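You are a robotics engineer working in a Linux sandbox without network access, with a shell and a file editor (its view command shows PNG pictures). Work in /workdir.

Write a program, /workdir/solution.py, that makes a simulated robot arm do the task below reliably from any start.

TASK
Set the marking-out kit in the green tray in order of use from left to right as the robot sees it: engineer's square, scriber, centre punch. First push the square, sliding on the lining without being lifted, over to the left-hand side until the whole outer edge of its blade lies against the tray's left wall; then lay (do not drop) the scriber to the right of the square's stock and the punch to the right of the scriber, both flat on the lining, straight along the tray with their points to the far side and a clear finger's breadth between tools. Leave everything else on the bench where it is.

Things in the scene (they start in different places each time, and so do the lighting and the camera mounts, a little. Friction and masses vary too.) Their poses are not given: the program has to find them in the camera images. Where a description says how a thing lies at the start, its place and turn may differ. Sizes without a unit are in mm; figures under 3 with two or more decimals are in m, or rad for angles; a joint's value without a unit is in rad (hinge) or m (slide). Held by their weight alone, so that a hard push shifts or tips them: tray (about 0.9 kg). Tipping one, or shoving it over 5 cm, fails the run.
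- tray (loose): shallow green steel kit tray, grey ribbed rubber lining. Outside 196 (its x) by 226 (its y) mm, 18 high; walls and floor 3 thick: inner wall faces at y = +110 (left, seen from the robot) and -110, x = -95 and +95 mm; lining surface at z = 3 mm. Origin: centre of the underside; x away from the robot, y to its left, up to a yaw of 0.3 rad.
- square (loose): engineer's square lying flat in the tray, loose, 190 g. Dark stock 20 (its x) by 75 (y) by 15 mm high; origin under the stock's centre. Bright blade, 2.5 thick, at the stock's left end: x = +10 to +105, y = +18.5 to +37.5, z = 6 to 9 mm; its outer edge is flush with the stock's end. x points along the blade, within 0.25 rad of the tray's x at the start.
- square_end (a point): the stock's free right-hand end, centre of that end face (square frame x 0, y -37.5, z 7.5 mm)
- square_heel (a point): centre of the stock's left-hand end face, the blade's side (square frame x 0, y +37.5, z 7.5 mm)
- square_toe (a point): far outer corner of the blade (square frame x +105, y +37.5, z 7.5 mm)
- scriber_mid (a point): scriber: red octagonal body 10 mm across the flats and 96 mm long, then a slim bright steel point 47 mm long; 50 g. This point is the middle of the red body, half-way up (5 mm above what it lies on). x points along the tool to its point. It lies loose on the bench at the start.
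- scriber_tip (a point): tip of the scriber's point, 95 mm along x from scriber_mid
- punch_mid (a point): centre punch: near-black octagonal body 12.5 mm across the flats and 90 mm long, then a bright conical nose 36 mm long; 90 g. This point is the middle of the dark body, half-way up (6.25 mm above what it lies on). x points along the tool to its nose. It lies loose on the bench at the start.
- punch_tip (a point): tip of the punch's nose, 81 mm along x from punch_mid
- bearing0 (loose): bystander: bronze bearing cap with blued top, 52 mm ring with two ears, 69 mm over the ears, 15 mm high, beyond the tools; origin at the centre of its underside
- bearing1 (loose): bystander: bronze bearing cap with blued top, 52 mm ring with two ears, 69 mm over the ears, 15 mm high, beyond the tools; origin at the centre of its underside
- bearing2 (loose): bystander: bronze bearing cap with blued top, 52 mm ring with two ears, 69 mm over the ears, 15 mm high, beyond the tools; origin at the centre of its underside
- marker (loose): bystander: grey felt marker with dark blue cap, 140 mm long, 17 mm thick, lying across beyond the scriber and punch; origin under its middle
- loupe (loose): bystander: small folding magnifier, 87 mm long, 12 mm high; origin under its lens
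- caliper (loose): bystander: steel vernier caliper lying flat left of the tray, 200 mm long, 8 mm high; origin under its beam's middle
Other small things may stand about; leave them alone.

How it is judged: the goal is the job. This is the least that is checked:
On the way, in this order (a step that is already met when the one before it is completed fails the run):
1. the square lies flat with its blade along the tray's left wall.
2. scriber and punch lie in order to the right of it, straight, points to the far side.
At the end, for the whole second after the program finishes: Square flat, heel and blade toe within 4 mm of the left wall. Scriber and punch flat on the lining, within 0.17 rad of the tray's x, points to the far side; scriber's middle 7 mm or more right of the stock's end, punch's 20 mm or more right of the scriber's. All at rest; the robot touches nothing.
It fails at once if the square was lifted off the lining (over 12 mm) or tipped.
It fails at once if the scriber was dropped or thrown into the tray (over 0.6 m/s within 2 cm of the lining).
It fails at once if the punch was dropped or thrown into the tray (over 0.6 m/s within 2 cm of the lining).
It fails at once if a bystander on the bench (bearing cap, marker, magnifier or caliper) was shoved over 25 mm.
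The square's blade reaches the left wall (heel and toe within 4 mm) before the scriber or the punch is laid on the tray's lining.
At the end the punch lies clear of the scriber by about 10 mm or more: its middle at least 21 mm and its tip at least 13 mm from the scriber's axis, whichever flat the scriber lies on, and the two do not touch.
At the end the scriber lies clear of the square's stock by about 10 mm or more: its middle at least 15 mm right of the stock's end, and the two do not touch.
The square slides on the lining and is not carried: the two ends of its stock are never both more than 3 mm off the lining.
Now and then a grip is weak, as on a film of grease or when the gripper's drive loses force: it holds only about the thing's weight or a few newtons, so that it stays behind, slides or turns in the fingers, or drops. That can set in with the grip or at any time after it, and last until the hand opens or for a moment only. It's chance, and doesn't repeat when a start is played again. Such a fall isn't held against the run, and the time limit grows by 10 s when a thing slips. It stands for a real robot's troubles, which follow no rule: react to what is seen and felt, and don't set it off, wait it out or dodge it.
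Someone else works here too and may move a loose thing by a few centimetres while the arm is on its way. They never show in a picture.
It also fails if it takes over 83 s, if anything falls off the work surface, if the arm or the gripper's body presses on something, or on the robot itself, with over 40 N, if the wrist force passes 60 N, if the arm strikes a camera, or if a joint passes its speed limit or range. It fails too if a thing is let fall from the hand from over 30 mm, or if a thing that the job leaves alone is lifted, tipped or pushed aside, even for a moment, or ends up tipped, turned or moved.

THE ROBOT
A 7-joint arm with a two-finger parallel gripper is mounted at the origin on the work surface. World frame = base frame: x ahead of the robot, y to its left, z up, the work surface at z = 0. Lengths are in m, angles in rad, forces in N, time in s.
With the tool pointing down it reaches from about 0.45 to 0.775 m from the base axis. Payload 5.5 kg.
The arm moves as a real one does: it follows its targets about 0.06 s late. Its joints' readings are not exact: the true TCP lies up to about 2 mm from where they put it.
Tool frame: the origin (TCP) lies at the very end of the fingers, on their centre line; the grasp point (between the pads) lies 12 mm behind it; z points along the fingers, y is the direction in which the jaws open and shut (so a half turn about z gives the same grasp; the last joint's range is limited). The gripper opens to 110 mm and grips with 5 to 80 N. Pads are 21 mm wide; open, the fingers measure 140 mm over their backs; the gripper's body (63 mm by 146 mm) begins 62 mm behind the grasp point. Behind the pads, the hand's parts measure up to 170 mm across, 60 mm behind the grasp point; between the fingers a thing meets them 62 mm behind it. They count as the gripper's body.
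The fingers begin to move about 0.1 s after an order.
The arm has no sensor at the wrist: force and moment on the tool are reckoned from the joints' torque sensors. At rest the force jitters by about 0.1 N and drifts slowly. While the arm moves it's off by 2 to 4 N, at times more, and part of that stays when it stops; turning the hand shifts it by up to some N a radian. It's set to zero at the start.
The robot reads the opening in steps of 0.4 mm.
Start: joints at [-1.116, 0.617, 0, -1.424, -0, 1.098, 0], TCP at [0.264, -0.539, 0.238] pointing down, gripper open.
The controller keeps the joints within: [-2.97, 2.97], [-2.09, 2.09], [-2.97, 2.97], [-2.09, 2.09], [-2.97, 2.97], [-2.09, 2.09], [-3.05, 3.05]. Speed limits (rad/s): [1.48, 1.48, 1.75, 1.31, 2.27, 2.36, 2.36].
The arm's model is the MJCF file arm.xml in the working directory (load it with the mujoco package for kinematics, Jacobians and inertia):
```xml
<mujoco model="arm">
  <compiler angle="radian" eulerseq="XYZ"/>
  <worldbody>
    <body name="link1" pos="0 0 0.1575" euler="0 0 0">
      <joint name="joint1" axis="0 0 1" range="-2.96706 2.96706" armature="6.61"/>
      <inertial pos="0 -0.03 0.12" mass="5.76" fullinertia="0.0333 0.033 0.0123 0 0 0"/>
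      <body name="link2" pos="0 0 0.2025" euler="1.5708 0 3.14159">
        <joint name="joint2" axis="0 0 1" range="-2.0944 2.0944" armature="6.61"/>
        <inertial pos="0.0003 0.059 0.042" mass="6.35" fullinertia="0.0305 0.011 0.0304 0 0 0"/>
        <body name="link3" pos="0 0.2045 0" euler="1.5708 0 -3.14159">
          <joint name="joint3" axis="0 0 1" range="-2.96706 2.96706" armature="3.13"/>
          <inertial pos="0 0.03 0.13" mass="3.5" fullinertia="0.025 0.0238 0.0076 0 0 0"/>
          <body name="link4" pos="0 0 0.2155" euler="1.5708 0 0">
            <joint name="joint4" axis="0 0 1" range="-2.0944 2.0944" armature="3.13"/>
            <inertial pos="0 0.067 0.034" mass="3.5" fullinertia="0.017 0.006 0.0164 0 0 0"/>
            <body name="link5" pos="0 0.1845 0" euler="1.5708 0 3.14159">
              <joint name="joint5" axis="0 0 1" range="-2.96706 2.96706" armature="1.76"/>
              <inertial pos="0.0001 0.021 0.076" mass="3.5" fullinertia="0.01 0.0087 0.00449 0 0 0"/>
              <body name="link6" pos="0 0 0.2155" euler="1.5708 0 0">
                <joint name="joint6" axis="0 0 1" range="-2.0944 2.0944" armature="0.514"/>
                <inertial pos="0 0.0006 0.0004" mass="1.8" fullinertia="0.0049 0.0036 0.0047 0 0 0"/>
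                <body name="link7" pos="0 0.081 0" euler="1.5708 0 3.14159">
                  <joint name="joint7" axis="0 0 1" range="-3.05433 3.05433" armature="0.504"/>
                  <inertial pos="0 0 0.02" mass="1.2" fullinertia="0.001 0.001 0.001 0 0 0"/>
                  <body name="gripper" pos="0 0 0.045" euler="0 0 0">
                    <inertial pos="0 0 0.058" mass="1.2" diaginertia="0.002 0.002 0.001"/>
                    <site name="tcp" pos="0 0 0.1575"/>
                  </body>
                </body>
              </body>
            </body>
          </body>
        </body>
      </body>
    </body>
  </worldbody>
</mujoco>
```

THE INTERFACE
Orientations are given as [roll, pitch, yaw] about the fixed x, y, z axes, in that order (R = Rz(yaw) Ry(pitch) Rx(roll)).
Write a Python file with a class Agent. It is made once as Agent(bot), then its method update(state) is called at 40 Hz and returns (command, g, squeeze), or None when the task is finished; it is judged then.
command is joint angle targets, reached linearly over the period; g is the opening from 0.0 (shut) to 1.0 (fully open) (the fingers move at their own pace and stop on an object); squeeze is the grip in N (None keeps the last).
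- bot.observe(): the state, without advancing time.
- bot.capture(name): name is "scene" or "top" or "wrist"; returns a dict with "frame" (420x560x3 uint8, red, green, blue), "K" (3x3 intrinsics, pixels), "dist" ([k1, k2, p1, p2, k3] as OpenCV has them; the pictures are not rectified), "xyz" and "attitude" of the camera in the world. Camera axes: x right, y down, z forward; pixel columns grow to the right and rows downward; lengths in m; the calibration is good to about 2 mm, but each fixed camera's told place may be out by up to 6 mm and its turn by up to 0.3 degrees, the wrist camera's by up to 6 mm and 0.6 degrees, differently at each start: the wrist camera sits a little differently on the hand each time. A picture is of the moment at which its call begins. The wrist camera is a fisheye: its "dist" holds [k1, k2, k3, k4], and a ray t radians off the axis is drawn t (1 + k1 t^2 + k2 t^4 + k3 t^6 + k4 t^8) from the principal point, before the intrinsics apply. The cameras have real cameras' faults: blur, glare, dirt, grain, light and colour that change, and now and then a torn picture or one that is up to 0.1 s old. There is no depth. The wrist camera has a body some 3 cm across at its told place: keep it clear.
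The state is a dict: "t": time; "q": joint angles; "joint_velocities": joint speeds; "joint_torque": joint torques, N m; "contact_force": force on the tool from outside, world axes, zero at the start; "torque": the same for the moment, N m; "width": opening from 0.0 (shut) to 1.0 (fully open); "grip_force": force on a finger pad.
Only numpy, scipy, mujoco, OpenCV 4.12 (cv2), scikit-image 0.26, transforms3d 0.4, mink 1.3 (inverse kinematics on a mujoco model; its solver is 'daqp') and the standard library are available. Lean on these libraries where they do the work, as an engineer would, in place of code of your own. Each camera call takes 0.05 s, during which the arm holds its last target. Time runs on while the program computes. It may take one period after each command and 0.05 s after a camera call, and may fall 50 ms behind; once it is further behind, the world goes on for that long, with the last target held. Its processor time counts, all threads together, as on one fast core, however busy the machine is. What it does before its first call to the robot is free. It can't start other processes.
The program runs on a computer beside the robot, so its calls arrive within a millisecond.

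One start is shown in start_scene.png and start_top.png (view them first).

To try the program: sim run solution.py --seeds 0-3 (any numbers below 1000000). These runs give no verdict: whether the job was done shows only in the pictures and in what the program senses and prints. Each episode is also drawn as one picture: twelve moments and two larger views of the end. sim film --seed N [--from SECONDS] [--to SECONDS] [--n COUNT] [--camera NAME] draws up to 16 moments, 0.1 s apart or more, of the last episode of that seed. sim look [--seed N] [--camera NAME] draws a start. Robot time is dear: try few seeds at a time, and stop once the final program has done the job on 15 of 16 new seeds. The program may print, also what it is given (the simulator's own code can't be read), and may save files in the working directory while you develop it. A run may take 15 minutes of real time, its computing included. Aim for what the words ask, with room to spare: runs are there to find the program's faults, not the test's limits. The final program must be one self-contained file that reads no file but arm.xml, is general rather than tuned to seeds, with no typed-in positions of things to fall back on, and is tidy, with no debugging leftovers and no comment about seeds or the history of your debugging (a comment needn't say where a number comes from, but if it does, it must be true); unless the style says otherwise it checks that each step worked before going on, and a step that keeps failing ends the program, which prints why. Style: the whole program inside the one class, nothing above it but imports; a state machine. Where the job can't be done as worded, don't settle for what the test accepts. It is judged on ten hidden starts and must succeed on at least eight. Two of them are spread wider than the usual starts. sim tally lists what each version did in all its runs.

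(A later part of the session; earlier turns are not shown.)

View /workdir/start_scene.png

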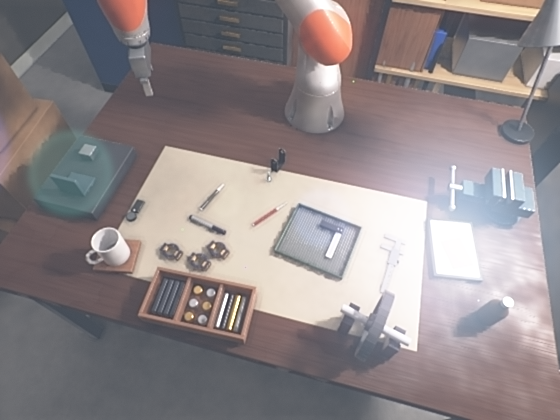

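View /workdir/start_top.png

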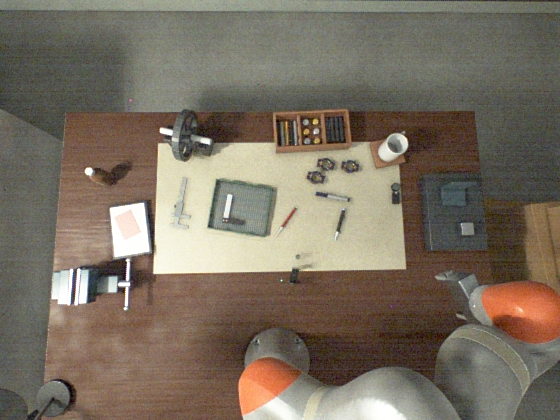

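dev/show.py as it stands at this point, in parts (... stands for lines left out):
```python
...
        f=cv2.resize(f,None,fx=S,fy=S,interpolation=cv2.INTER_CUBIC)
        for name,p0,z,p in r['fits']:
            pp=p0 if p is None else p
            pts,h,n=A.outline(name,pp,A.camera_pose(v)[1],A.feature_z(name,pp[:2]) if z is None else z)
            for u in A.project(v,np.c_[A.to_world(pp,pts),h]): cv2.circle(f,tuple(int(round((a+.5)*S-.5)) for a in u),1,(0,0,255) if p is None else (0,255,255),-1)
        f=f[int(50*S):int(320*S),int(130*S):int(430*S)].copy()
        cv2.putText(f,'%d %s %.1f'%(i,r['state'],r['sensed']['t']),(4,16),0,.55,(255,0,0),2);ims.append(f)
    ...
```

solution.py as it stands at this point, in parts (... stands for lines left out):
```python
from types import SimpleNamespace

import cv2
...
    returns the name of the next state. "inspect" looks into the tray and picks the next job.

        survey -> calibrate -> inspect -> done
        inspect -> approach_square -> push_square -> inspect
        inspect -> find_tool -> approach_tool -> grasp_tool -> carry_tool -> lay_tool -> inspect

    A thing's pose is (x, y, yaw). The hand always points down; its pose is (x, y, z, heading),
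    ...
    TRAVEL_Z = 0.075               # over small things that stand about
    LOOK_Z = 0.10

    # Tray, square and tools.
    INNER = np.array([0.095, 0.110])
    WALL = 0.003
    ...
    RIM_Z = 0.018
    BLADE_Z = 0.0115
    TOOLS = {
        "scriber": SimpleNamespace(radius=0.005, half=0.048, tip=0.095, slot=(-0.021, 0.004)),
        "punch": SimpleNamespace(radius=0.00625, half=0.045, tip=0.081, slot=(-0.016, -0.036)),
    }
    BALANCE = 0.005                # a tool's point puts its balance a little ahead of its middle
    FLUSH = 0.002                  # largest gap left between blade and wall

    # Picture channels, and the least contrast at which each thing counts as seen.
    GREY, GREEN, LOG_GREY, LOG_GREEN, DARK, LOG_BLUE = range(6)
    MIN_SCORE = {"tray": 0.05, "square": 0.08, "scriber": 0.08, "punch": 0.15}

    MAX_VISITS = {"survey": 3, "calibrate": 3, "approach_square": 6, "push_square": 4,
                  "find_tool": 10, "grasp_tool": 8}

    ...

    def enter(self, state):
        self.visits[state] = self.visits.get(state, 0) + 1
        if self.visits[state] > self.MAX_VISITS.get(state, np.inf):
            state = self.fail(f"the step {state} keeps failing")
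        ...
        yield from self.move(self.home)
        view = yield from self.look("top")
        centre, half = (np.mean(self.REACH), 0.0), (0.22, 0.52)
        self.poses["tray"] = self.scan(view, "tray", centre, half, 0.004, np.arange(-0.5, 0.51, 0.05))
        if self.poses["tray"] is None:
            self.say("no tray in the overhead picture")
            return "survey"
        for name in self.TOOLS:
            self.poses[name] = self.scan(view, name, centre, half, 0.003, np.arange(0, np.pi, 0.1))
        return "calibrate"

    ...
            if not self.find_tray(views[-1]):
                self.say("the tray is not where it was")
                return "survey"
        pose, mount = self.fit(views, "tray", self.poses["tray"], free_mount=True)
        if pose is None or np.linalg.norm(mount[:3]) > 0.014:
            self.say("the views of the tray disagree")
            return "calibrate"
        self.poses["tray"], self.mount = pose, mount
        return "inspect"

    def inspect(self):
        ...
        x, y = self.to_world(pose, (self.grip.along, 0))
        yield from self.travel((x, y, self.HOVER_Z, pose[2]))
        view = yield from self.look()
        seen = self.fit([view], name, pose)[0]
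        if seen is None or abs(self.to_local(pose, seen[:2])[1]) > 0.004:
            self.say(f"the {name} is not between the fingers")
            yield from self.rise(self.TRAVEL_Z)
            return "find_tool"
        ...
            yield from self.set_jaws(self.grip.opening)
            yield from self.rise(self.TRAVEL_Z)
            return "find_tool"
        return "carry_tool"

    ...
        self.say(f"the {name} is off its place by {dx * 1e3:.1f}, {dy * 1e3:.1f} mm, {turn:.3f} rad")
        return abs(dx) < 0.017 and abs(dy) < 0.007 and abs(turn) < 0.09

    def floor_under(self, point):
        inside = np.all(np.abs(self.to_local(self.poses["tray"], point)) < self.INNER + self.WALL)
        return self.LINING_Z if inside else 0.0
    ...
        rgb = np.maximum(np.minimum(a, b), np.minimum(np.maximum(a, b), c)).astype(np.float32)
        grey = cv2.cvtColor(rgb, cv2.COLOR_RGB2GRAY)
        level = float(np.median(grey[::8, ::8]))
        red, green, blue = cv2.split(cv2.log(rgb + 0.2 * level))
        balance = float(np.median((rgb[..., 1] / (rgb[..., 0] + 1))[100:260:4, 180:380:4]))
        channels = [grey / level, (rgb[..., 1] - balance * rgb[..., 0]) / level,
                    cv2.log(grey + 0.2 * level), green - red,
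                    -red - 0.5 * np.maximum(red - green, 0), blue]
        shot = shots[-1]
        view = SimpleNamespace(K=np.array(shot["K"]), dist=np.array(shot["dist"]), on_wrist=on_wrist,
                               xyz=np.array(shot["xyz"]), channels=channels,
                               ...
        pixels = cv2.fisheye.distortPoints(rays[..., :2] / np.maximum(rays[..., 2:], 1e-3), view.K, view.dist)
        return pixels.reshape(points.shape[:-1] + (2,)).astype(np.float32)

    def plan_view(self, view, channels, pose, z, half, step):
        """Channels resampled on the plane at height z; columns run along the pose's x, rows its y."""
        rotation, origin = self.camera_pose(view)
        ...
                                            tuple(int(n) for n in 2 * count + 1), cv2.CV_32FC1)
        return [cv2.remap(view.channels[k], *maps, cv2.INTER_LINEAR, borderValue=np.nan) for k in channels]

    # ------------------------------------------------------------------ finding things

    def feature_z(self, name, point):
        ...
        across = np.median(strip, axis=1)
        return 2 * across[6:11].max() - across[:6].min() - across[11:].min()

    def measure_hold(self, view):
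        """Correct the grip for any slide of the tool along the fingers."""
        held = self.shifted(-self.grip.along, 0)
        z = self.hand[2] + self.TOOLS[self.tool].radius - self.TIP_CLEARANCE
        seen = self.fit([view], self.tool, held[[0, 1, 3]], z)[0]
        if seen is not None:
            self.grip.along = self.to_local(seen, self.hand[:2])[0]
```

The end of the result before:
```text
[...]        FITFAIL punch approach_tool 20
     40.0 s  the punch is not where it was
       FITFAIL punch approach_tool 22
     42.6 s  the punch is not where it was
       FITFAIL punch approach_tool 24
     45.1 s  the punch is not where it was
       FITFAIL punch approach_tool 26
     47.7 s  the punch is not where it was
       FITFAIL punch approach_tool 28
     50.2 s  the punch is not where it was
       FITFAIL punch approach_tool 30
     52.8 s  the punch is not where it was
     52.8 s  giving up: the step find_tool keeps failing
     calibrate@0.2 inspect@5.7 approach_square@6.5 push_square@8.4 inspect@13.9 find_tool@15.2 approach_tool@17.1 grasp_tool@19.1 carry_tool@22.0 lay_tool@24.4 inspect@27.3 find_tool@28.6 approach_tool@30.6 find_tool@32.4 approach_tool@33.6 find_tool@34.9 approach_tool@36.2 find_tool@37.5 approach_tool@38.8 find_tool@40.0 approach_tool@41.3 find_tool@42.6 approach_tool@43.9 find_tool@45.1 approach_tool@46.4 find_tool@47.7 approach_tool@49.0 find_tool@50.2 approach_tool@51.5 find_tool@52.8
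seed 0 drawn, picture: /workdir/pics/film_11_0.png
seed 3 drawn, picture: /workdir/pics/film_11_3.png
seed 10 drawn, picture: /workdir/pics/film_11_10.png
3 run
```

```bash
cd /workdir; python dev/show.py 9011 12 13 14 15 16 17 18 19 20 21 22 23; cp data/m.png data/m1.png; python dev/show.py 3208 13 14; cp data/m.png data/m2.png;  python dev/show.py 9480 13 14 15 16 17; cp data/m.png data/m3.png
```

View /workdir/data/m1.png

View /workdir/data/m2.png

View /workdir/data/m3.png

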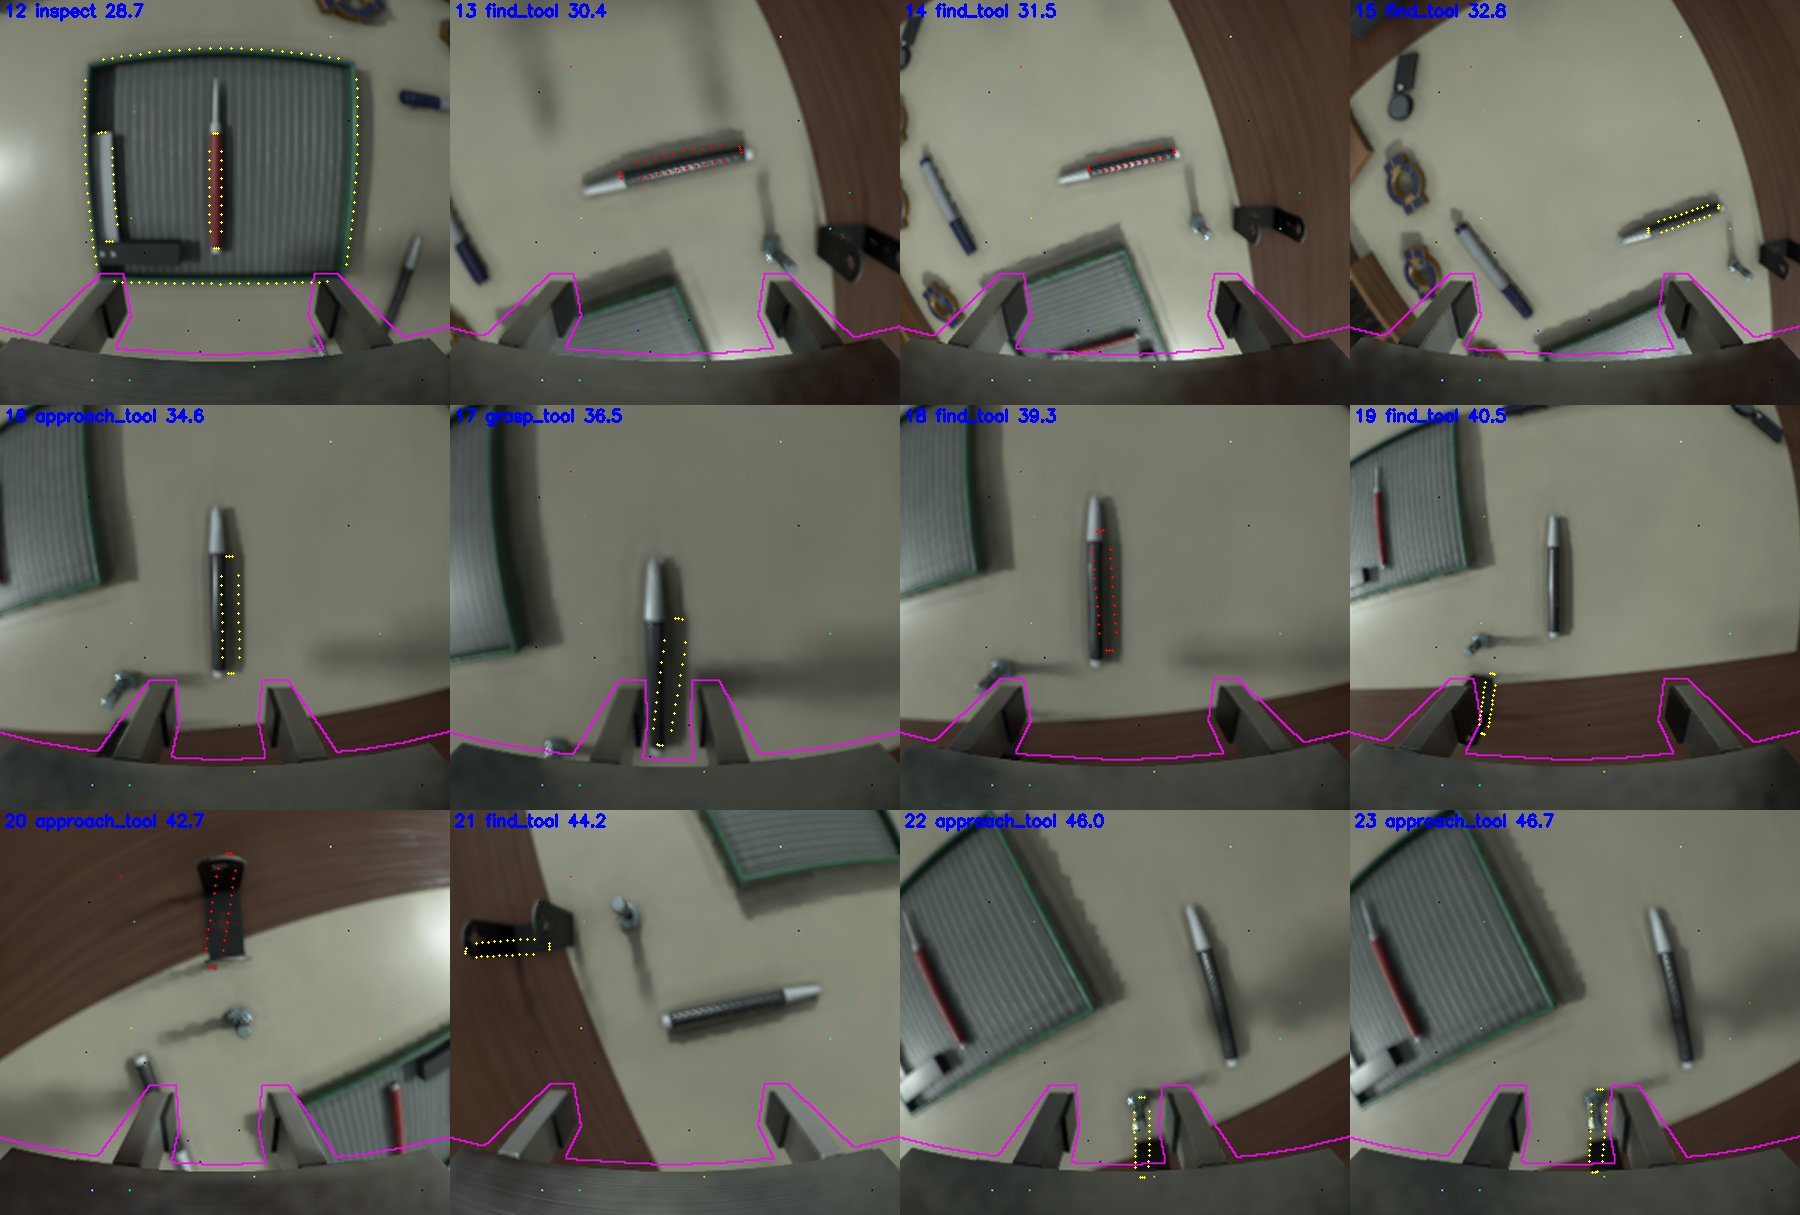

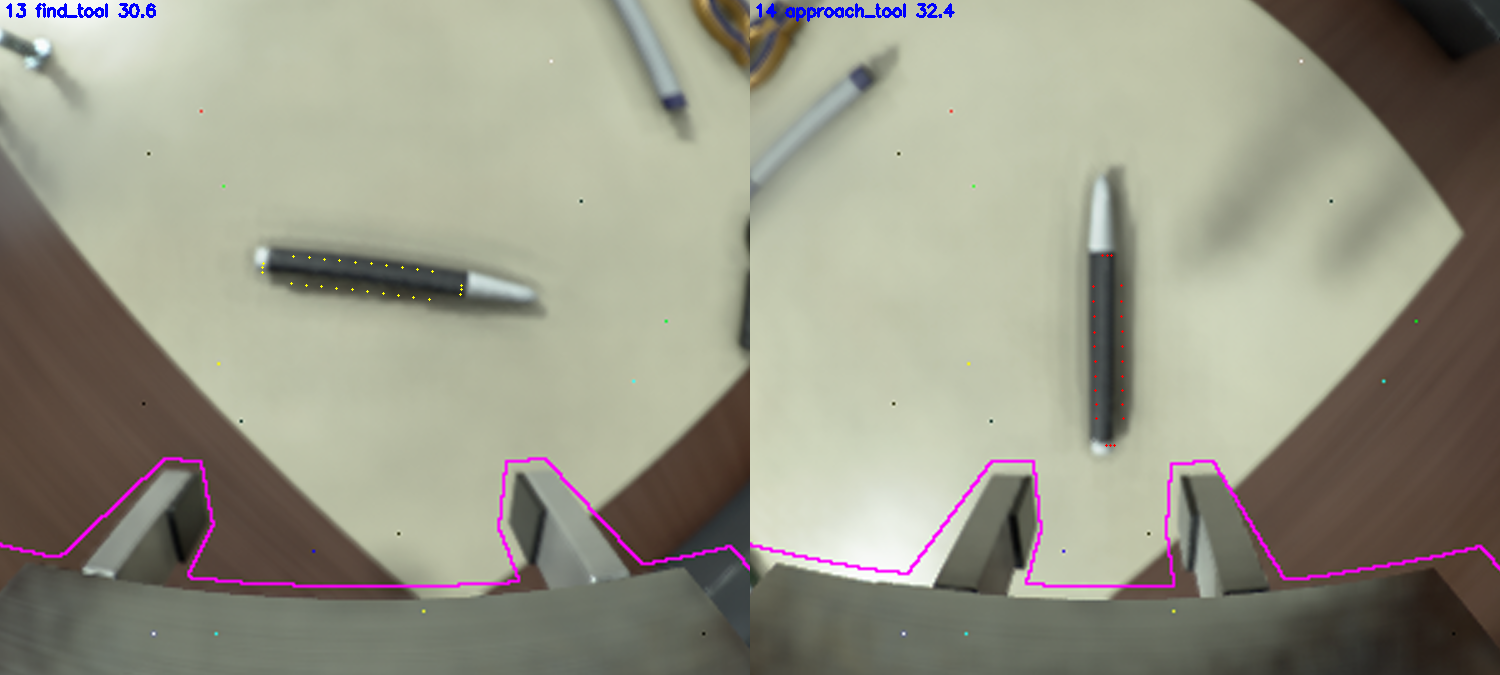

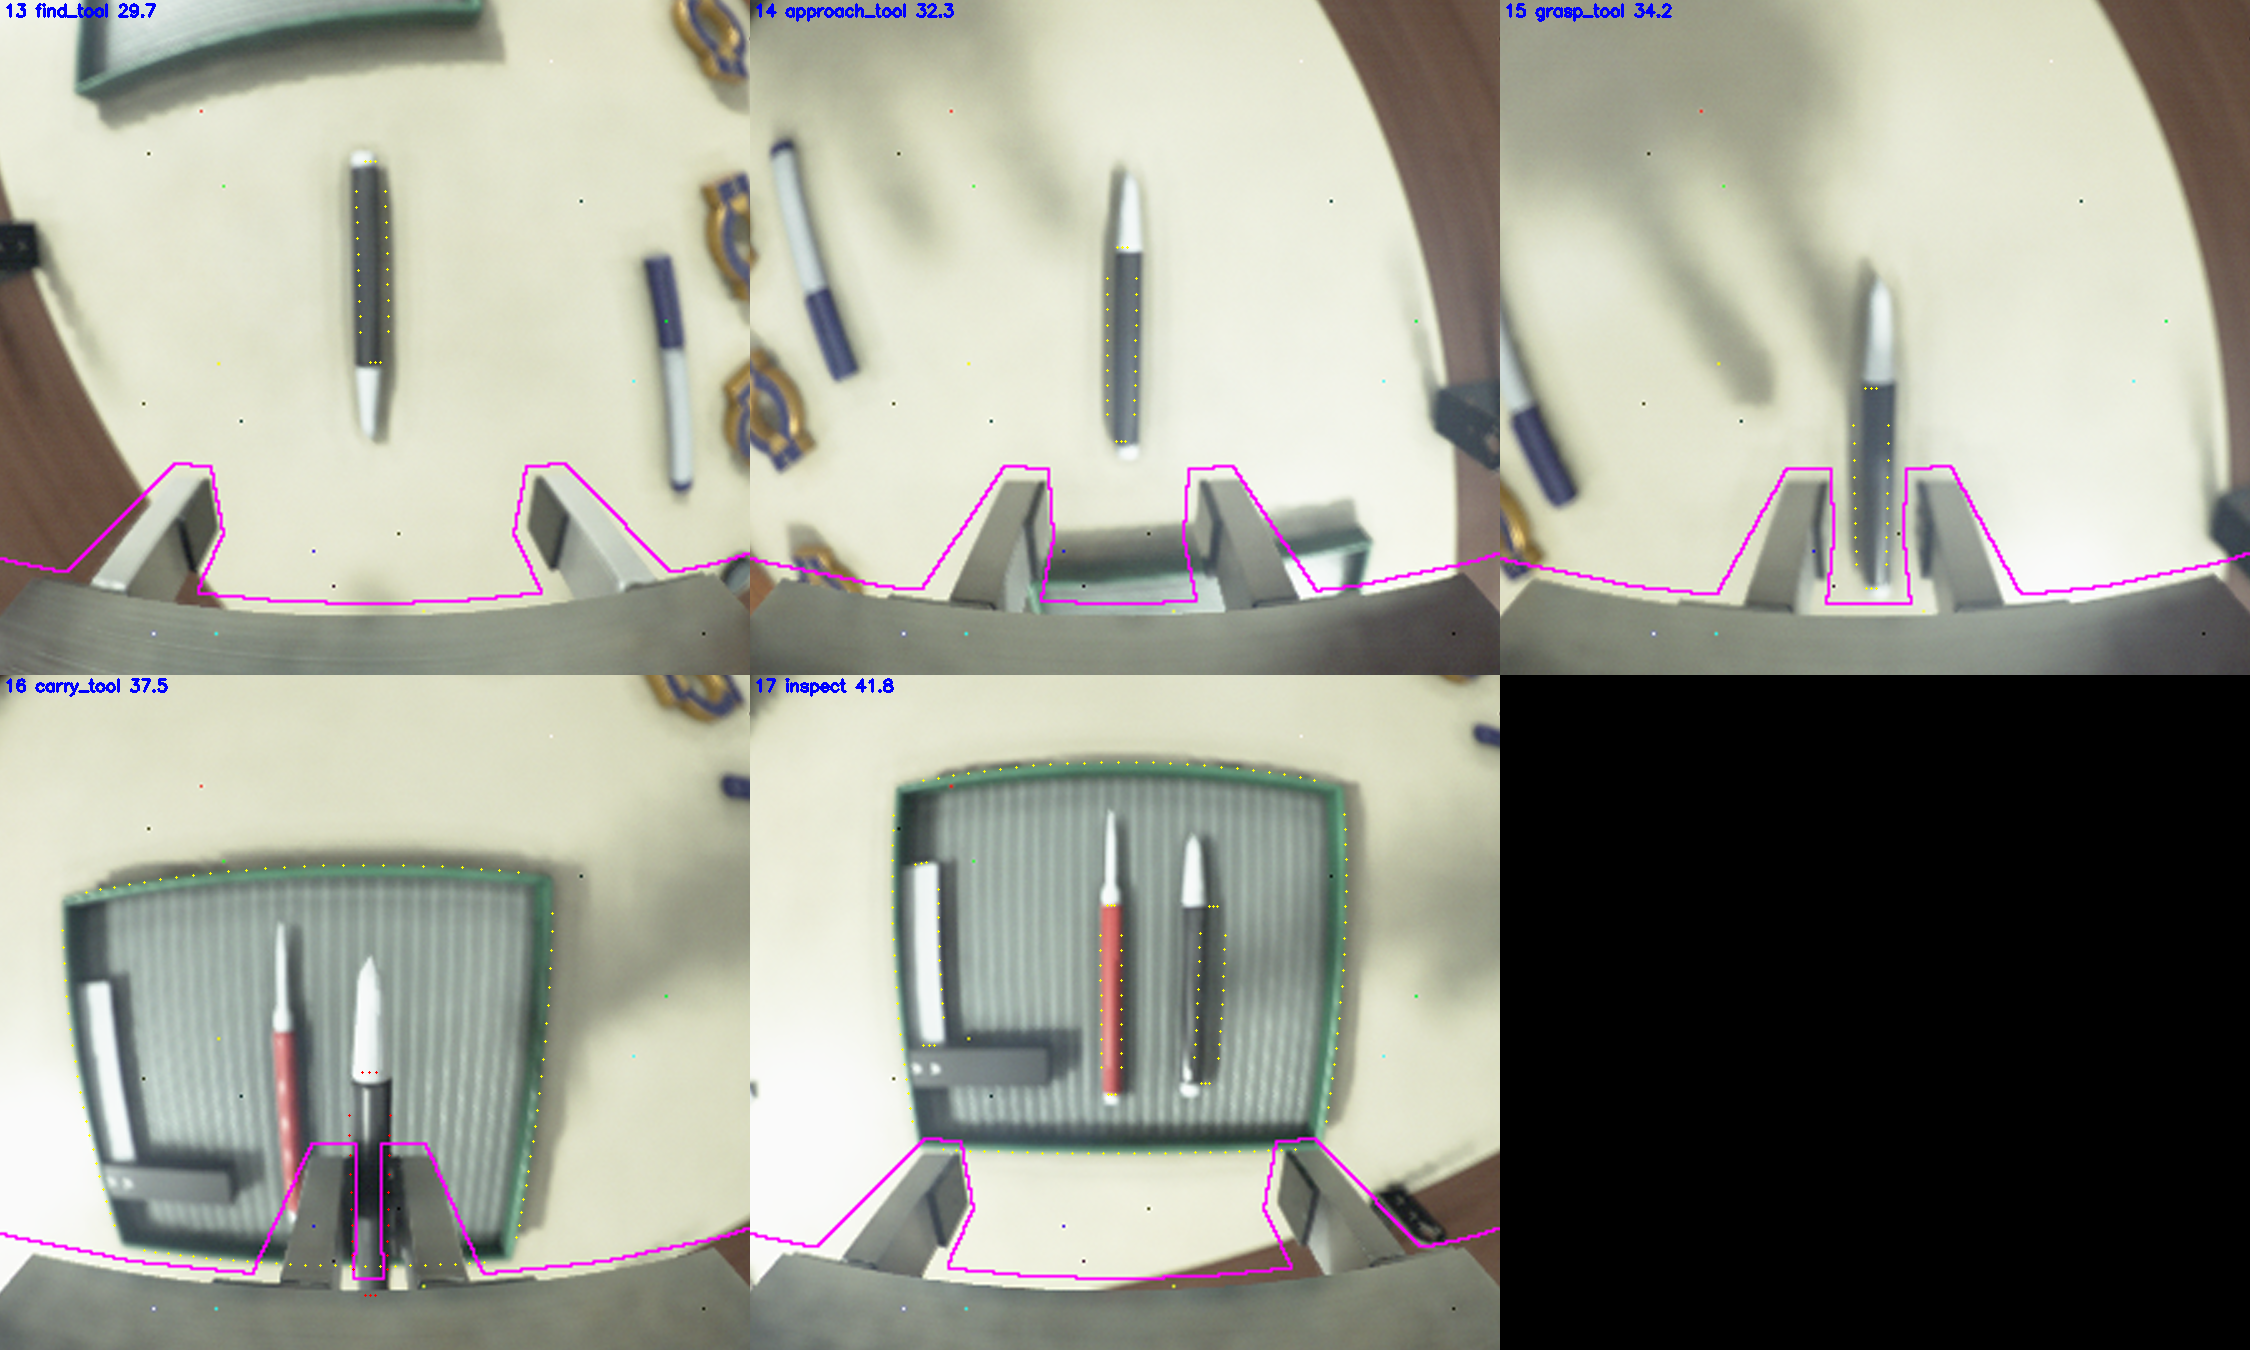

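```bash
cd /workdir; python - <<'E'
s=open('solution.py').read()
def rep(a,b):
    global s
    assert a in s,a
    s=s.replace(a,b)
a=s.index("    # ------------------------------------------------------------------ finding things")
s=s[:a]+'''    # ------------------------------------------------------------------ finding things

    def scan(self, view, rate, centre, half, z, size, step, yaws):
        """Try a pattern on a grid of places and turns; returns (score, pose) pairs, best first.

        rate(patch) scores all places at once, patch(channel, x0, x1, y0, y1) being the mean over
        a box in the pattern's frame (mm, within size of its origin), or NaN where that is hidden.
        """
        half, margin = np.broadcast_to(half, 2), int(size / step) + 2
        plan = self.plan_view(view, centre, z, half + 1.3 * margin * step, step)
        middle = (np.array(plan(self.GREY).shape[::-1]) - 1) / 2
        hits = []
        for yaw in yaws:
            c, s = self.unit(yaw)
            turn = np.array([[c, -s], [s, c]])
            count = (np.abs(turn.T) @ half / step).astype(int)
            cols, rows = 2 * count + 1
            warp = np.column_stack([turn, middle - turn @ (count + margin)])

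            @cache
            def sums(channel):
                image = cv2.warpAffine(plan(channel), warp, (cols + 2 * margin, rows + 2 * margin),
                                       flags=cv2.INTER_LINEAR | cv2.WARP_INVERSE_MAP)
                seen = np.isfinite(image).astype(np.float32)
                return cv2.integral(cv2.merge([cv2.patchNaNs(image), seen]), sdepth=cv2.CV_32F)

            def patch(channel, *box):
                x0, x1, y0, y1 = (margin + round(v * 1e-3 / step) for v in sorted(box[:2]) + sorted(box[2:]))
                strip = sums(channel)[y1 + 1:y1 + 1 + rows] - sums(channel)[y0:y0 + rows]
                total, seen = cv2.split(strip[:, x1 + 1:x1 + 1 + cols] - strip[:, x0:x0 + cols])
                seen[seen < 0.4 * (x1 + 1 - x0) * (y1 + 1 - y0)] = np.nan
                return total / seen

            score = rate(patch)
            row, col = np.nonzero(score > self.MIN_CONTRAST)
            offsets = step * (np.column_stack([col, row]) - count) @ turn.T
            scores = score[row, col] * np.all(np.abs(offsets) <= half, axis=1)
            if scores.any():
                hits.append((scores.max(), np.r_[centre + offsets[scores.argmax()], self.wrap(yaw)]))
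        distinct = []
        for score, pose in sorted(hits, key=lambda hit: -hit[0]):
            if all(np.linalg.norm(pose[:2] - other[:2]) > 0.02 for _, other in distinct):
                distinct.append((score, pose))
        return distinct

    @staticmethod
    def blend(contrasts, strictness):
        """Mix the weakest of some contrasts with their mean; hidden ones count as none."""
        contrasts = np.nan_to_num(np.array(contrasts), copy=False)
        return strictness * contrasts.min(0) + (1 - strictness) * contrasts.mean(0)

    def rate_tray(self, patch):
        """Four green rims, darker than the bench outside them."""
        def side(band):
            rim, inside, outside = band(-3, 3), band(-22, -6), band(6, 16)
            return (2 * patch(self.LOG_GREEN, *rim) - patch(self.LOG_GREEN, *outside)
                    - patch(self.LOG_GREEN, *inside)
                    + 0.3 * (patch(self.LOG_GREY, *outside) - patch(self.LOG_GREY, *rim)))

        return self.blend([side(lambda a, b: (s * (96 + a), s * (96 + b), -95, 95)) for s in (-1, 1)]
                          + [side(lambda a, b: (-80, 80, s * (111 + a), s * (111 + b))) for s in (-1, 1)], 0.3)

    def rate_square(self, patch):
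        """A blade brighter than the lining round it and than the stock at its root."""
        grey = partial(patch, self.LOG_GREY)
        return self.blend([grey(x, x + 30, 20, 26) - grey(x, x + 30, 11, 17) for x in (12, 43, 74)]
                          + [grey(x, x + 45, 21, 35) - grey(x, x + 45, 39, 45) for x in (12, 58)]
                          + [grey(12, 24, 21, 35) - grey(-8, 8, 21, 35),
                             grey(91, 103, 21, 35) - grey(107, 113, 21, 35)], 0.3)

    def rate_body(self, tool, patch):
        """A bar of the tool's colour and size. Its shadow may pass for part of it."""
        colour, half, radius = partial(patch, tool.channel), 1e3 * tool.half, 1e3 * tool.radius
        thirds = list(pairwise(np.linspace(2 - half, half - 2, 4)))
        cores = [colour(a, b, 2 - radius, radius - 2) for a, b in thirds]
        sides = [core - colour(a, b, s * (radius + 4), s * (radius + 11))
                 for core, (a, b) in zip(cores, thirds) for s in (-1, 1)]
        ends = [core - colour(s * (half + 3), s * (half + 14), 2 - radius, radius - 2)
                for core, s in ((cores[0], -1), (cores[-1], 1))]
        return self.blend(sides + ends, 0.7)

    def rate_tool(self, tool, patch):
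        """The whole tool. The step from body to bright steel marks its axis, whatever the shadow."""
        colour, steel = partial(patch, tool.channel), partial(patch, self.STEEL)
        half, radius = 1e3 * tool.half, 1e3 * tool.radius
        core = (1.5 - radius, radius - 1.5)

        def shoulder(*across):
            return steel(half + 1.6, half + 6, *across) - steel(half - 6, half - 1.6, *across)

        front = shoulder(*core) - 0.5 * np.fmax(shoulder(radius + 2, radius + 6), shoulder(-radius - 2, -radius - 6))
        cap = steel(-half - 4, -half - 1, *core) - steel(1.6 - half, 6 - half, *core)
        point = np.mean([steel(half + 12, half + 28, -1, 1) - steel(half + 12, half + 28, 6 * s, 9 * s)
                         for s in (-1, 1)], axis=0)
        edges = np.array([[colour(a, b, s * (radius - 3), s * (radius - 1))
                           - colour(a, b, s * (radius + 1.6), s * (radius + 4)) for s in (-1, 1)]
                          for a, b in pairwise(np.linspace(2 - half, half - 2, 4))])
        weakest = np.fmin.reduce(np.fmax.reduce(edges, axis=1), axis=0)
        whole = (front > 0.12) & (point > 0.03) & (weakest > 0.08) & ~(cap < 0.08)
        self.dbg = (front, cap, point, weakest)
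        score = front + 0.6 * np.nan_to_num(cap) + 1.5 * point + 1.5 * np.nan_to_num(edges).mean((0, 1))
        return np.where(whole, score, 0)

    def scan_tray(self, view, centre, half, step, yaws):
        hits = self.scan(view, self.rate_tray, centre, half, self.RIM_Z, 0.13, step, yaws)
        return hits[0][1] if hits else None

    def scan_body(self, view, name, centre, half):
        """Rough poses of bars like the tool's body, best first; which end is which is left open."""
        tool, step = self.TOOLS[name], 0.002 if np.max(half) < 0.1 else 0.003
        hits = self.scan(view, partial(self.rate_body, tool), centre, half, tool.radius, 0.065, step,
                         np.arange(0, np.pi, 0.1))
        return [pose for _, pose in hits[:4]]

    def scan_tool(self, view, name, centre, half, yaws, z=None):
        tool = self.TOOLS[name]
        z = self.floor_under(centre) + tool.radius if z is None else z
        return self.scan(view, partial(self.rate_tool, tool), centre, half, z, 0.08, 0.001, yaws)[:1]

    def find_loose_tool(self, view, name, centre, half):
        """Note the pose of a tool that lies within half of centre. Returns whether it was found."""
        turns = np.arange(-0.16, 0.161, 0.02)
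        hits = [hit for rough in self.scan_body(view, name, centre, half)
                for hit in self.scan_tool(view, name, rough[:2], 0.014, rough[2] + np.r_[turns, turns + np.pi])]
        if hits:
            self.poses[name] = max(hits, key=lambda hit: hit[0])[1]
        return bool(hits)

    def find_tray(self, view):
        last = self.poses["tray"]
        rough = self.scan_tray(view, last[:2], 0.07, 0.002, last[2] + np.arange(-0.3, 0.31, 0.03))
        return rough is not None and self.refine([view], "tray", rough)

    def find_square(self, view):
        tray = self.poses["tray"]
        hits = self.scan(view, self.rate_square, self.to_world(tray, (-0.047, 0)), 0.09, self.BLADE_Z,
                         0.115, 0.002, tray[2] + np.arange(-0.6, 0.61, 0.05))
        return bool(hits) and self.refine([view], "square", hits[0][1])

    def outline(self, name, pose, camera):
        """Edges of the tray or the square's blade: points in its frame, heights, outward normals."""
        if name == "tray":
            (x0, y0), (x1, y1) = -self.INNER - self.WALL, self.INNER + self.WALL
        else:
            x0, x1, y0, y1 = 0.010, 0.105, 0.0185, 0.0375
        eye = self.to_local(pose, camera[:2])
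        edges = []
        for a, b in pairwise(np.array([(x0, y0), (x1, y0), (x1, y1), (x0, y1), (x0, y0)])):
            length = np.linalg.norm(b - a)
            normal = np.array([b[1] - a[1], a[0] - b[0]]) / length
            from_outside = (eye - a) @ normal > 0
            if name == "tray":
                height = 0.0 if from_outside else self.RIM_Z
            elif normal[1] > 0:     # the wall's shadow falls across the blade's outer edge
                continue
            else:                   # seen from behind, the stock hides the blade's root
                height = self.RIM_Z if from_outside and normal[0] < 0 else self.BLADE_Z
            for u in np.linspace(0, 1, max(3, int(length / 0.009)) + 4)[2:-2]:
                edges.append((*(a + u * (b - a)), height, *normal))
        edges = np.array(edges)
        return edges[:, :2], edges[:, 2], edges[:, 3:]

    def measure_edges(self, view, name, pose, mount, span):
        """Search across each point of the outline for the edge; returns the rays that meet it."""
        image = view.channels[self.GREEN if name == "tray" else self.GREY]
        rotation, origin = self.camera_pose(view, mount)
        points, heights, normals = self.outline(name, pose, origin)
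        offsets = np.arange(-span - 0.001, span + 0.0011, 0.0005)
        tangents = normals[:, ::-1] * (1, -1)
        profiles = 0
        for slide in (-0.002, -0.001, 0, 0.001, 0.002):
            xy = (points + slide * tangents)[:, None] + offsets[:, None] * normals[:, None]
            xyz = np.dstack([self.to_world(pose, xy), np.repeat(heights[:, None], len(offsets), 1)])
            profiles = profiles + cv2.remap(image, self.project(view, xyz, mount), None,
                                            cv2.INTER_LINEAR, borderValue=np.nan)
        drop = profiles[:, :-4] - profiles[:, 4:]
        keep = ~np.isnan(drop).any(1)
        drop = np.maximum(drop[keep], 0)
        near_peak = np.abs(np.arange(drop.shape[1]) - drop.argmax(1)[:, None]) <= 3
        weights = near_peak * np.maximum(drop - 0.6 * drop.max(1, keepdims=True), 0) + 1e-12
        shift = np.where(drop.max(1) > 0, weights @ offsets[2:-2] / weights.sum(1), span)
        points, heights, normals = points[keep], heights[keep], normals[keep]
        met = np.column_stack([self.to_world(pose, points + shift[:, None] * normals), heights])
        return SimpleNamespace(view=view, rays=(met - origin) @ rotation, points=points,
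                               heights=heights, normals=normals, share=keep.mean())

    def refine(self, views, name, pose, free_mount=False):
        """Fit an outline to its edges in wrist views; if it fits, note the pose and return True.

        The unknowns, in mm and mrad, are the pose and, if asked for, the camera's mount.
        """
        spread = np.array([30, 30, 300] + ([4, 4, 4, 6, 6, 6] if free_mount else []))

        def unpack(x):
            return pose + 1e-3 * x[:3], 1e-3 * x[3:] if free_mount else self.mount

        def misses(x, edges):
            at, mount = unpack(x)
            rotation, origin = self.camera_pose(edges.view, mount)
            rays = edges.rays @ rotation.T
            met = origin[:2] + rays[:, :2] * ((edges.heights - origin[2]) / rays[:, 2])[:, None]
            miss = 1e3 * np.sum((self.to_local(at, met) - edges.points) * edges.normals, 1)
            return miss * rays[:, 2] ** 2 / np.sum(rays ** 2, 1)    # slanting rays are less sure

        x = np.zeros(len(spread))
        for span in (0.014, 0.006, 0.003) if free_mount else (0.006, 0.003):
            found = [self.measure_edges(view, name, *unpack(x), span) for view in views]
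            x = least_squares(lambda x: np.concatenate([misses(x, e) for e in found] + [x / spread]),
                              x, loss="cauchy", f_scale=200 * span, ftol=1e-4, max_nfev=15).x
        if any(e.share < 0.4 or np.mean(np.abs(misses(x, e)) < 1.2) < 0.65 for e in found):
            return False
        if free_mount and np.linalg.norm(x[3:6]) > 14:
            return False
        self.poses[name], self.mount = unpack(x)
        return True
'''
rep("from types import","from functools import cache, partial\nfrom itertools import pairwise\nfrom types import")
a=s.index("    # Picture channels");b=s.index("    MAX_VISITS")
s=s[:a]+s[b:]
rep("    # Tray, square and tools.","""    # Picture channels, and the least contrast at which a pattern counts as seen.
    GREY, GREEN, LOG_GREY, LOG_GREEN, RED, DARK, STEEL = range(7)
    MIN_CONTRAST = 0.04

    # Tray, square and tools.""")
rep("tip=0.095, slot","tip=0.095, channel=RED, slot");rep("tip=0.081, slot","tip=0.081, channel=DARK, slot")
rep('''                    cv2.log(grey + 0.2 * level), green - red,
                    -red - 0.5 * np.maximum(red - green, 0), blue]
''','''                    cv2.log(grey + 0.2 * level), green - red, red - green,
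                    -red - 0.5 * np.maximum(red - green, 0), blue + (blue - red)]
''')
rep('''cv2.split(cv2.log(rgb + 0.2 * level))''','''cv2.split(cv2.log(rgb / level + 0.2))''')
rep("cv2.log(grey + 0.2 * level)","cv2.log(grey / level + 0.2)")
a=s.index("    def plan_view");b=s.index("    # ------------------------------------------------------------------ finding things")
s=s[:a]+'''    def plan_view(self, view, centre, z, half, step):
        """A function that resamples a channel on the plane at height z; columns run along x."""
        rotation, origin = self.camera_pose(view)
        count = np.round(half / step).astype(int)
        corner = np.r_[centre - count * step, z]
        to_ray = rotation.T @ np.column_stack([(step, 0, 0), (0, step, 0), corner - origin])
        lens = cv2.fisheye if view.on_wrist else cv2
        maps = lens.initUndistortRectifyMap(view.K, view.dist, np.eye(3), np.linalg.inv(to_ray),
                                            tuple(int(n) for n in 2 * count + 1), cv2.CV_32FC1)
        return cache(lambda channel: cv2.remap(view.channels[channel], *maps, cv2.INTER_LINEAR,
                                               borderValue=np.nan))

'''+s[b:]
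rep('''self.scan(view, "tray", centre, half, 0.004,''','''self.scan_tray(view, centre, half, 0.004,''')
rep('''            self.poses[name] = self.scan(view, name, centre, half, 0.003, np.arange(0, np.pi, 0.1))''','''            self.poses[name] = next(iter(self.scan_body(view, name, centre, half)), None)''')
rep('''        pose, mount = self.fit(views, "tray", self.poses["tray"], free_mount=True)
        if pose is None or np.linalg.norm(mount[:3]) > 0.014:
''','''        if not self.refine(views, "tray", self.poses["tray"], free_mount=True):
''')
rep('''        self.poses["tray"], self.mount = pose, mount
''','')
rep('''        seen = self.fit([view], name, pose)[0]
        if seen is None or abs(self.to_local(pose, seen[:2])[1]) > 0.004:
''','''        hits = self.scan_tool(view, name, pose[:2], 0.012, pose[2] + np.arange(-0.1, 0.11, 0.025))
        if not hits or abs(self.to_local(pose, hits[0][1][:2])[1]) > 0.003:
''')
rep('''    def floor_under''','''    def measure_hold(self, view):
        """Correct the grip for any slide of the tool along the fingers."""
        z = self.hand[2] + self.TOOLS[self.tool].radius - self.TIP_CLEARANCE
        hits = self.scan_tool(view, self.tool, self.shifted(-self.grip.along, 0)[:2], 0.025, [self.hand[3]], z)
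        if hits:
            self.grip.along = self.to_local(hits[0][1], self.hand[:2])[0]

    def floor_under''')
open('solution.py','w').write(s)

s=open('dev/tail.py').read()
a=s.index("    def fit(");b=s.index("    def enter")
s=s[:a]+'''    def refine(s,views,name,pose,free_mount=False):
        r=super().refine(views,name,pose,free_mount)
        views[-1].rec['fits'].append((name,pose.copy(),None,s.poses[name].copy() if r else None))
        if free_mount: print('   mount',(s.mount*1e3).round(1))
        if not r: print('   FITFAIL',name,s.state,len(s.rec)-1)
        return r
    def scan_tool(s,view,name,centre,half,yaws,z=None):
        h=super().scan_tool(view,name,centre,half,yaws,z)
        if h: view.rec['fits'].append((name,h[0][1],z,h[0][1]))
        if z is not None: print('   hold',h and (round(h[0][0],2),round(s.to_local(h[0][1],s.hand[:2])[0]*1e3,1)),s.grip.along)
        return h
'''+s[b:]
s=s.replace("STOP=True","STOP=False")
open('dev/tail.py','w').write(s)
s=open('dev/show.py').read()
rep('''            pts,h,n=A.outline(name,pp,A.camera_pose(v)[1],A.feature_z(name,pp[:2]) if z is None else z)
''','''            if name in A.TOOLS:
                T=A.TOOLS[name];pts=np.array([(x,y) for x in np.linspace(-T.half,T.half,7) for y in (-T.radius,T.radius)]+[(T.tip,0)]);h=np.full(len(pts),T.radius+A.floor_under(pp[:2]) if z is None else z)
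            else: pts,h,n=A.outline(name,pp,A.camera_pose(v)[1])
''')
open('dev/show.py','w').write(s)
E
cat > dev/t3.py <<'E'
import sys,glob,time;sys.path.insert(0,'dev')
from show import *
from functools import partial
np.set_printoptions(precision=3,suppress=True,linewidth=200,legacy='1.25')
A=Agent(Bot());ims=[]
tags=sys.argv[1:] or [f[7:11] for f in sorted(glob.glob('data/r_*'))]
for tag in tags:
    rec,log=load(tag);seen=set()
    for i,r in enumerate(rec):
        if not r['on_wrist'] or r['state'] in('calibrate','approach_square','push_square','carry_tool','grasp_tool'): continue
        v=view(A,r);key=tuple(r['hand'].round(2))+(r['tool'],)
        if key in seen or (r['state']=='inspect' and not r['tool']): continue
        seen.add(key);n=r['tool'];c=A.camera_pose(v)[1][:2];t=time.process_time()
        ok=A.find_loose_tool(v,n,c,.12);t=time.process_time()-t
        f=r['shot']['frame'][...,::-1];txt='%s %d'%(tag,i)
        if ok:
            p=A.poses[n];T=A.TOOLS[n];z=A.floor_under(p[:2])+T.radius
            sc=A.scan_tool(v,n,p[:2],.0001,[p[2]]);d=np.array([x[0,0] for x in A.dbg]);sc2=A.scan_tool(v,n,p[:2],.006,p[2]+np.pi+np.arange(-.04,.05,.02))
            print(tag,i,r['state'],n,'%.2fs'%t,sc and round(sc[0][0],2),'rev',sc2 and round(sc2[0][0],2),d)
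        else: p=np.r_[c,0];z=0;print(tag,i,r['state'],n,'NONE')
        X,Y=np.meshgrid(np.arange(-70,110,.6)*1e-3,np.arange(-27,27,.6)*1e-3);P=np.dstack([A.to_world(p,np.dstack([X,Y])),X*0+z])
        im=cv2.remap(f,A.project(v,P),None,cv2.INTER_CUBIC)
        if ok:
            for x in (-T.half,0,T.half):
                for y in (-T.radius,T.radius): cv2.circle(im,(round((x*1e3+70)/.6),round((y*1e3+27)/.6)),1,(0,255,255),-1)
        cv2.putText(im,txt+('' if ok else ' NONE'),(2,12),0,.45,(255,0,0),1);ims.append(im)
while len(ims)%6: ims.append(ims[0]*0)
cv2.imwrite('data/m.png',np.vstack([np.hstack(ims[i:i+6]) for i in range(0,len(ims),6)]))
E
python dev/t3.py
```

View /workdir/data/m.png

```text
3208 8 find_tool scriber 0.39s 3.72 rev [] [1.492 1.361 0.375 0.54 ]
3208 9 approach_tool scriber 0.42s 3.68 rev [] [1.393 1.247 0.498 0.539]
3208 12 inspect scriber 0.39s 4.13 rev [] [1.42  1.39  0.628 0.707]
3208 13 find_tool punch 0.48s 3.02 rev [] [0.787 0.782 0.691 0.503]
3208 14 approach_tool punch 0.47s 3.05 rev [] [0.776 0.755 0.714 0.486]
3208 15 find_tool punch 0.44s 3.22 rev [] [0.83  0.804 0.705 0.615]
3208 16 approach_tool punch 0.41s 3.06 rev [] [0.78  0.786 0.729 0.449]
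3208 17 find_tool punch 0.41s 3.29 rev [] [0.827 0.874 0.686 0.644]
3208 18 approach_tool punch 0.41s 3.06 rev [] [0.776 0.825 0.72  0.508]
3208 19 find_tool punch 0.43s 3.26 rev [] [0.804 0.848 0.678 0.652]
5531 8 find_tool scriber 0.48s 3.98 rev [] [1.437 1.343 0.631 0.66 ]
5531 9 approach_tool scriber 0.47s 3.78 rev [] [1.193 1.405 0.621 0.641]
5531 12 inspect scriber 0.42s 4.5 rev [] [1.625 1.613 0.461 0.797]
8199 8 find_tool scriber 0.35s 2.95 rev [] [1.111 0.914 0.428 0.451]
8199 9 approach_tool scriber 0.33s 2.81 rev [] [1.164 0.707 0.414 0.388]
8199 12 inspect scriber 0.31s 2.89 rev [] [1.015 0.773 0.549 0.402]
9011 8 find_tool scriber 0.39s 4.1 rev [] [1.566 1.424 0.491 0.642]
9011 9 approach_tool scriber 0.45s 3.92 rev [] [1.587 1.294 0.403 0.624]
9011 12 inspect scriber 0.44s 4.54 rev 1.04 [1.287 1.64  0.834 0.789]
9011 13 find_tool punch 0.44s 3.16 rev [] [0.725 0.935 0.847 0.548]
9011 14 find_tool punch 0.46s 2.78 rev [] [0.617 0.843 0.769 0.471]
9011 15 find_tool punch 0.51s 3.16 rev [] [0.726 0.854 0.78  0.54 ]
9011 16 approach_tool punch 0.45s 3.17 rev [] [0.637 0.891 0.966 0.325]
9011 18 find_tool punch 0.47s 3.22 rev [] [0.78  0.676 0.962 0.362]
9011 19 find_tool punch 0.43s 2.78 rev [] [0.637 0.543 0.873 0.347]
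9011 20 approach_tool punch NONE
9011 21 find_tool punch 0.57s 2.78 rev [] [0.769 0.418 0.801 0.283]
9011 22 approach_tool punch 0.44s 3.27 rev [] [0.641 0.892 0.904 0.471]
9011 23 approach_tool punch 0.44s 3.26 rev [] [0.603 0.834 0.949 0.434]
9011 25 find_tool punch 0.45s 3.18 rev [] [0.616 0.868 0.899 0.457]
9011 26 find_tool punch 0.45s 3.1 rev [] [0.564 0.821 0.925 0.41 ]
9011 27 approach_tool punch 0.51s 2.02 rev 1.25 [0.142 0.441 0.297 1.281]
9011 28 approach_tool punch 0.43s 1.46 rev [] [0.123 0.967 0.229 0.109]
9011 29 approach_tool punch 0.51s 1.7 rev 1.69 [0.42  0.272 0.109 1.   ]
9011 30 approach_tool punch 0.43s 2.02 rev 1.99 [0.432 0.142 0.271 1.061]
9011 31 approach_tool punch 0.55s 1.86 rev [] [0.181 0.449 0.671 0.378]
9480 8 find_tool scriber 0.42s 3.05 rev 2.54 [1.164 1.222 0.263 0.505]
9480 9 approach_tool scriber 0.49s 2.94 rev 1.63 [1.078 1.197 0.275 0.494]
9480 12 inspect scriber 0.52s 3.42 rev [] [1.226 1.044 0.524 0.479]
9480 13 find_tool punch 0.54s 2.53 rev [] [0.723 0.623 0.509 0.517]
9480 14 approach_tool punch 0.53s 2.06 rev [] [0.555 0.351 0.451 0.409]
9480 17 inspect punch 0.54s 2.21 rev [] [0.641 0.404 0.644 0.159]
```

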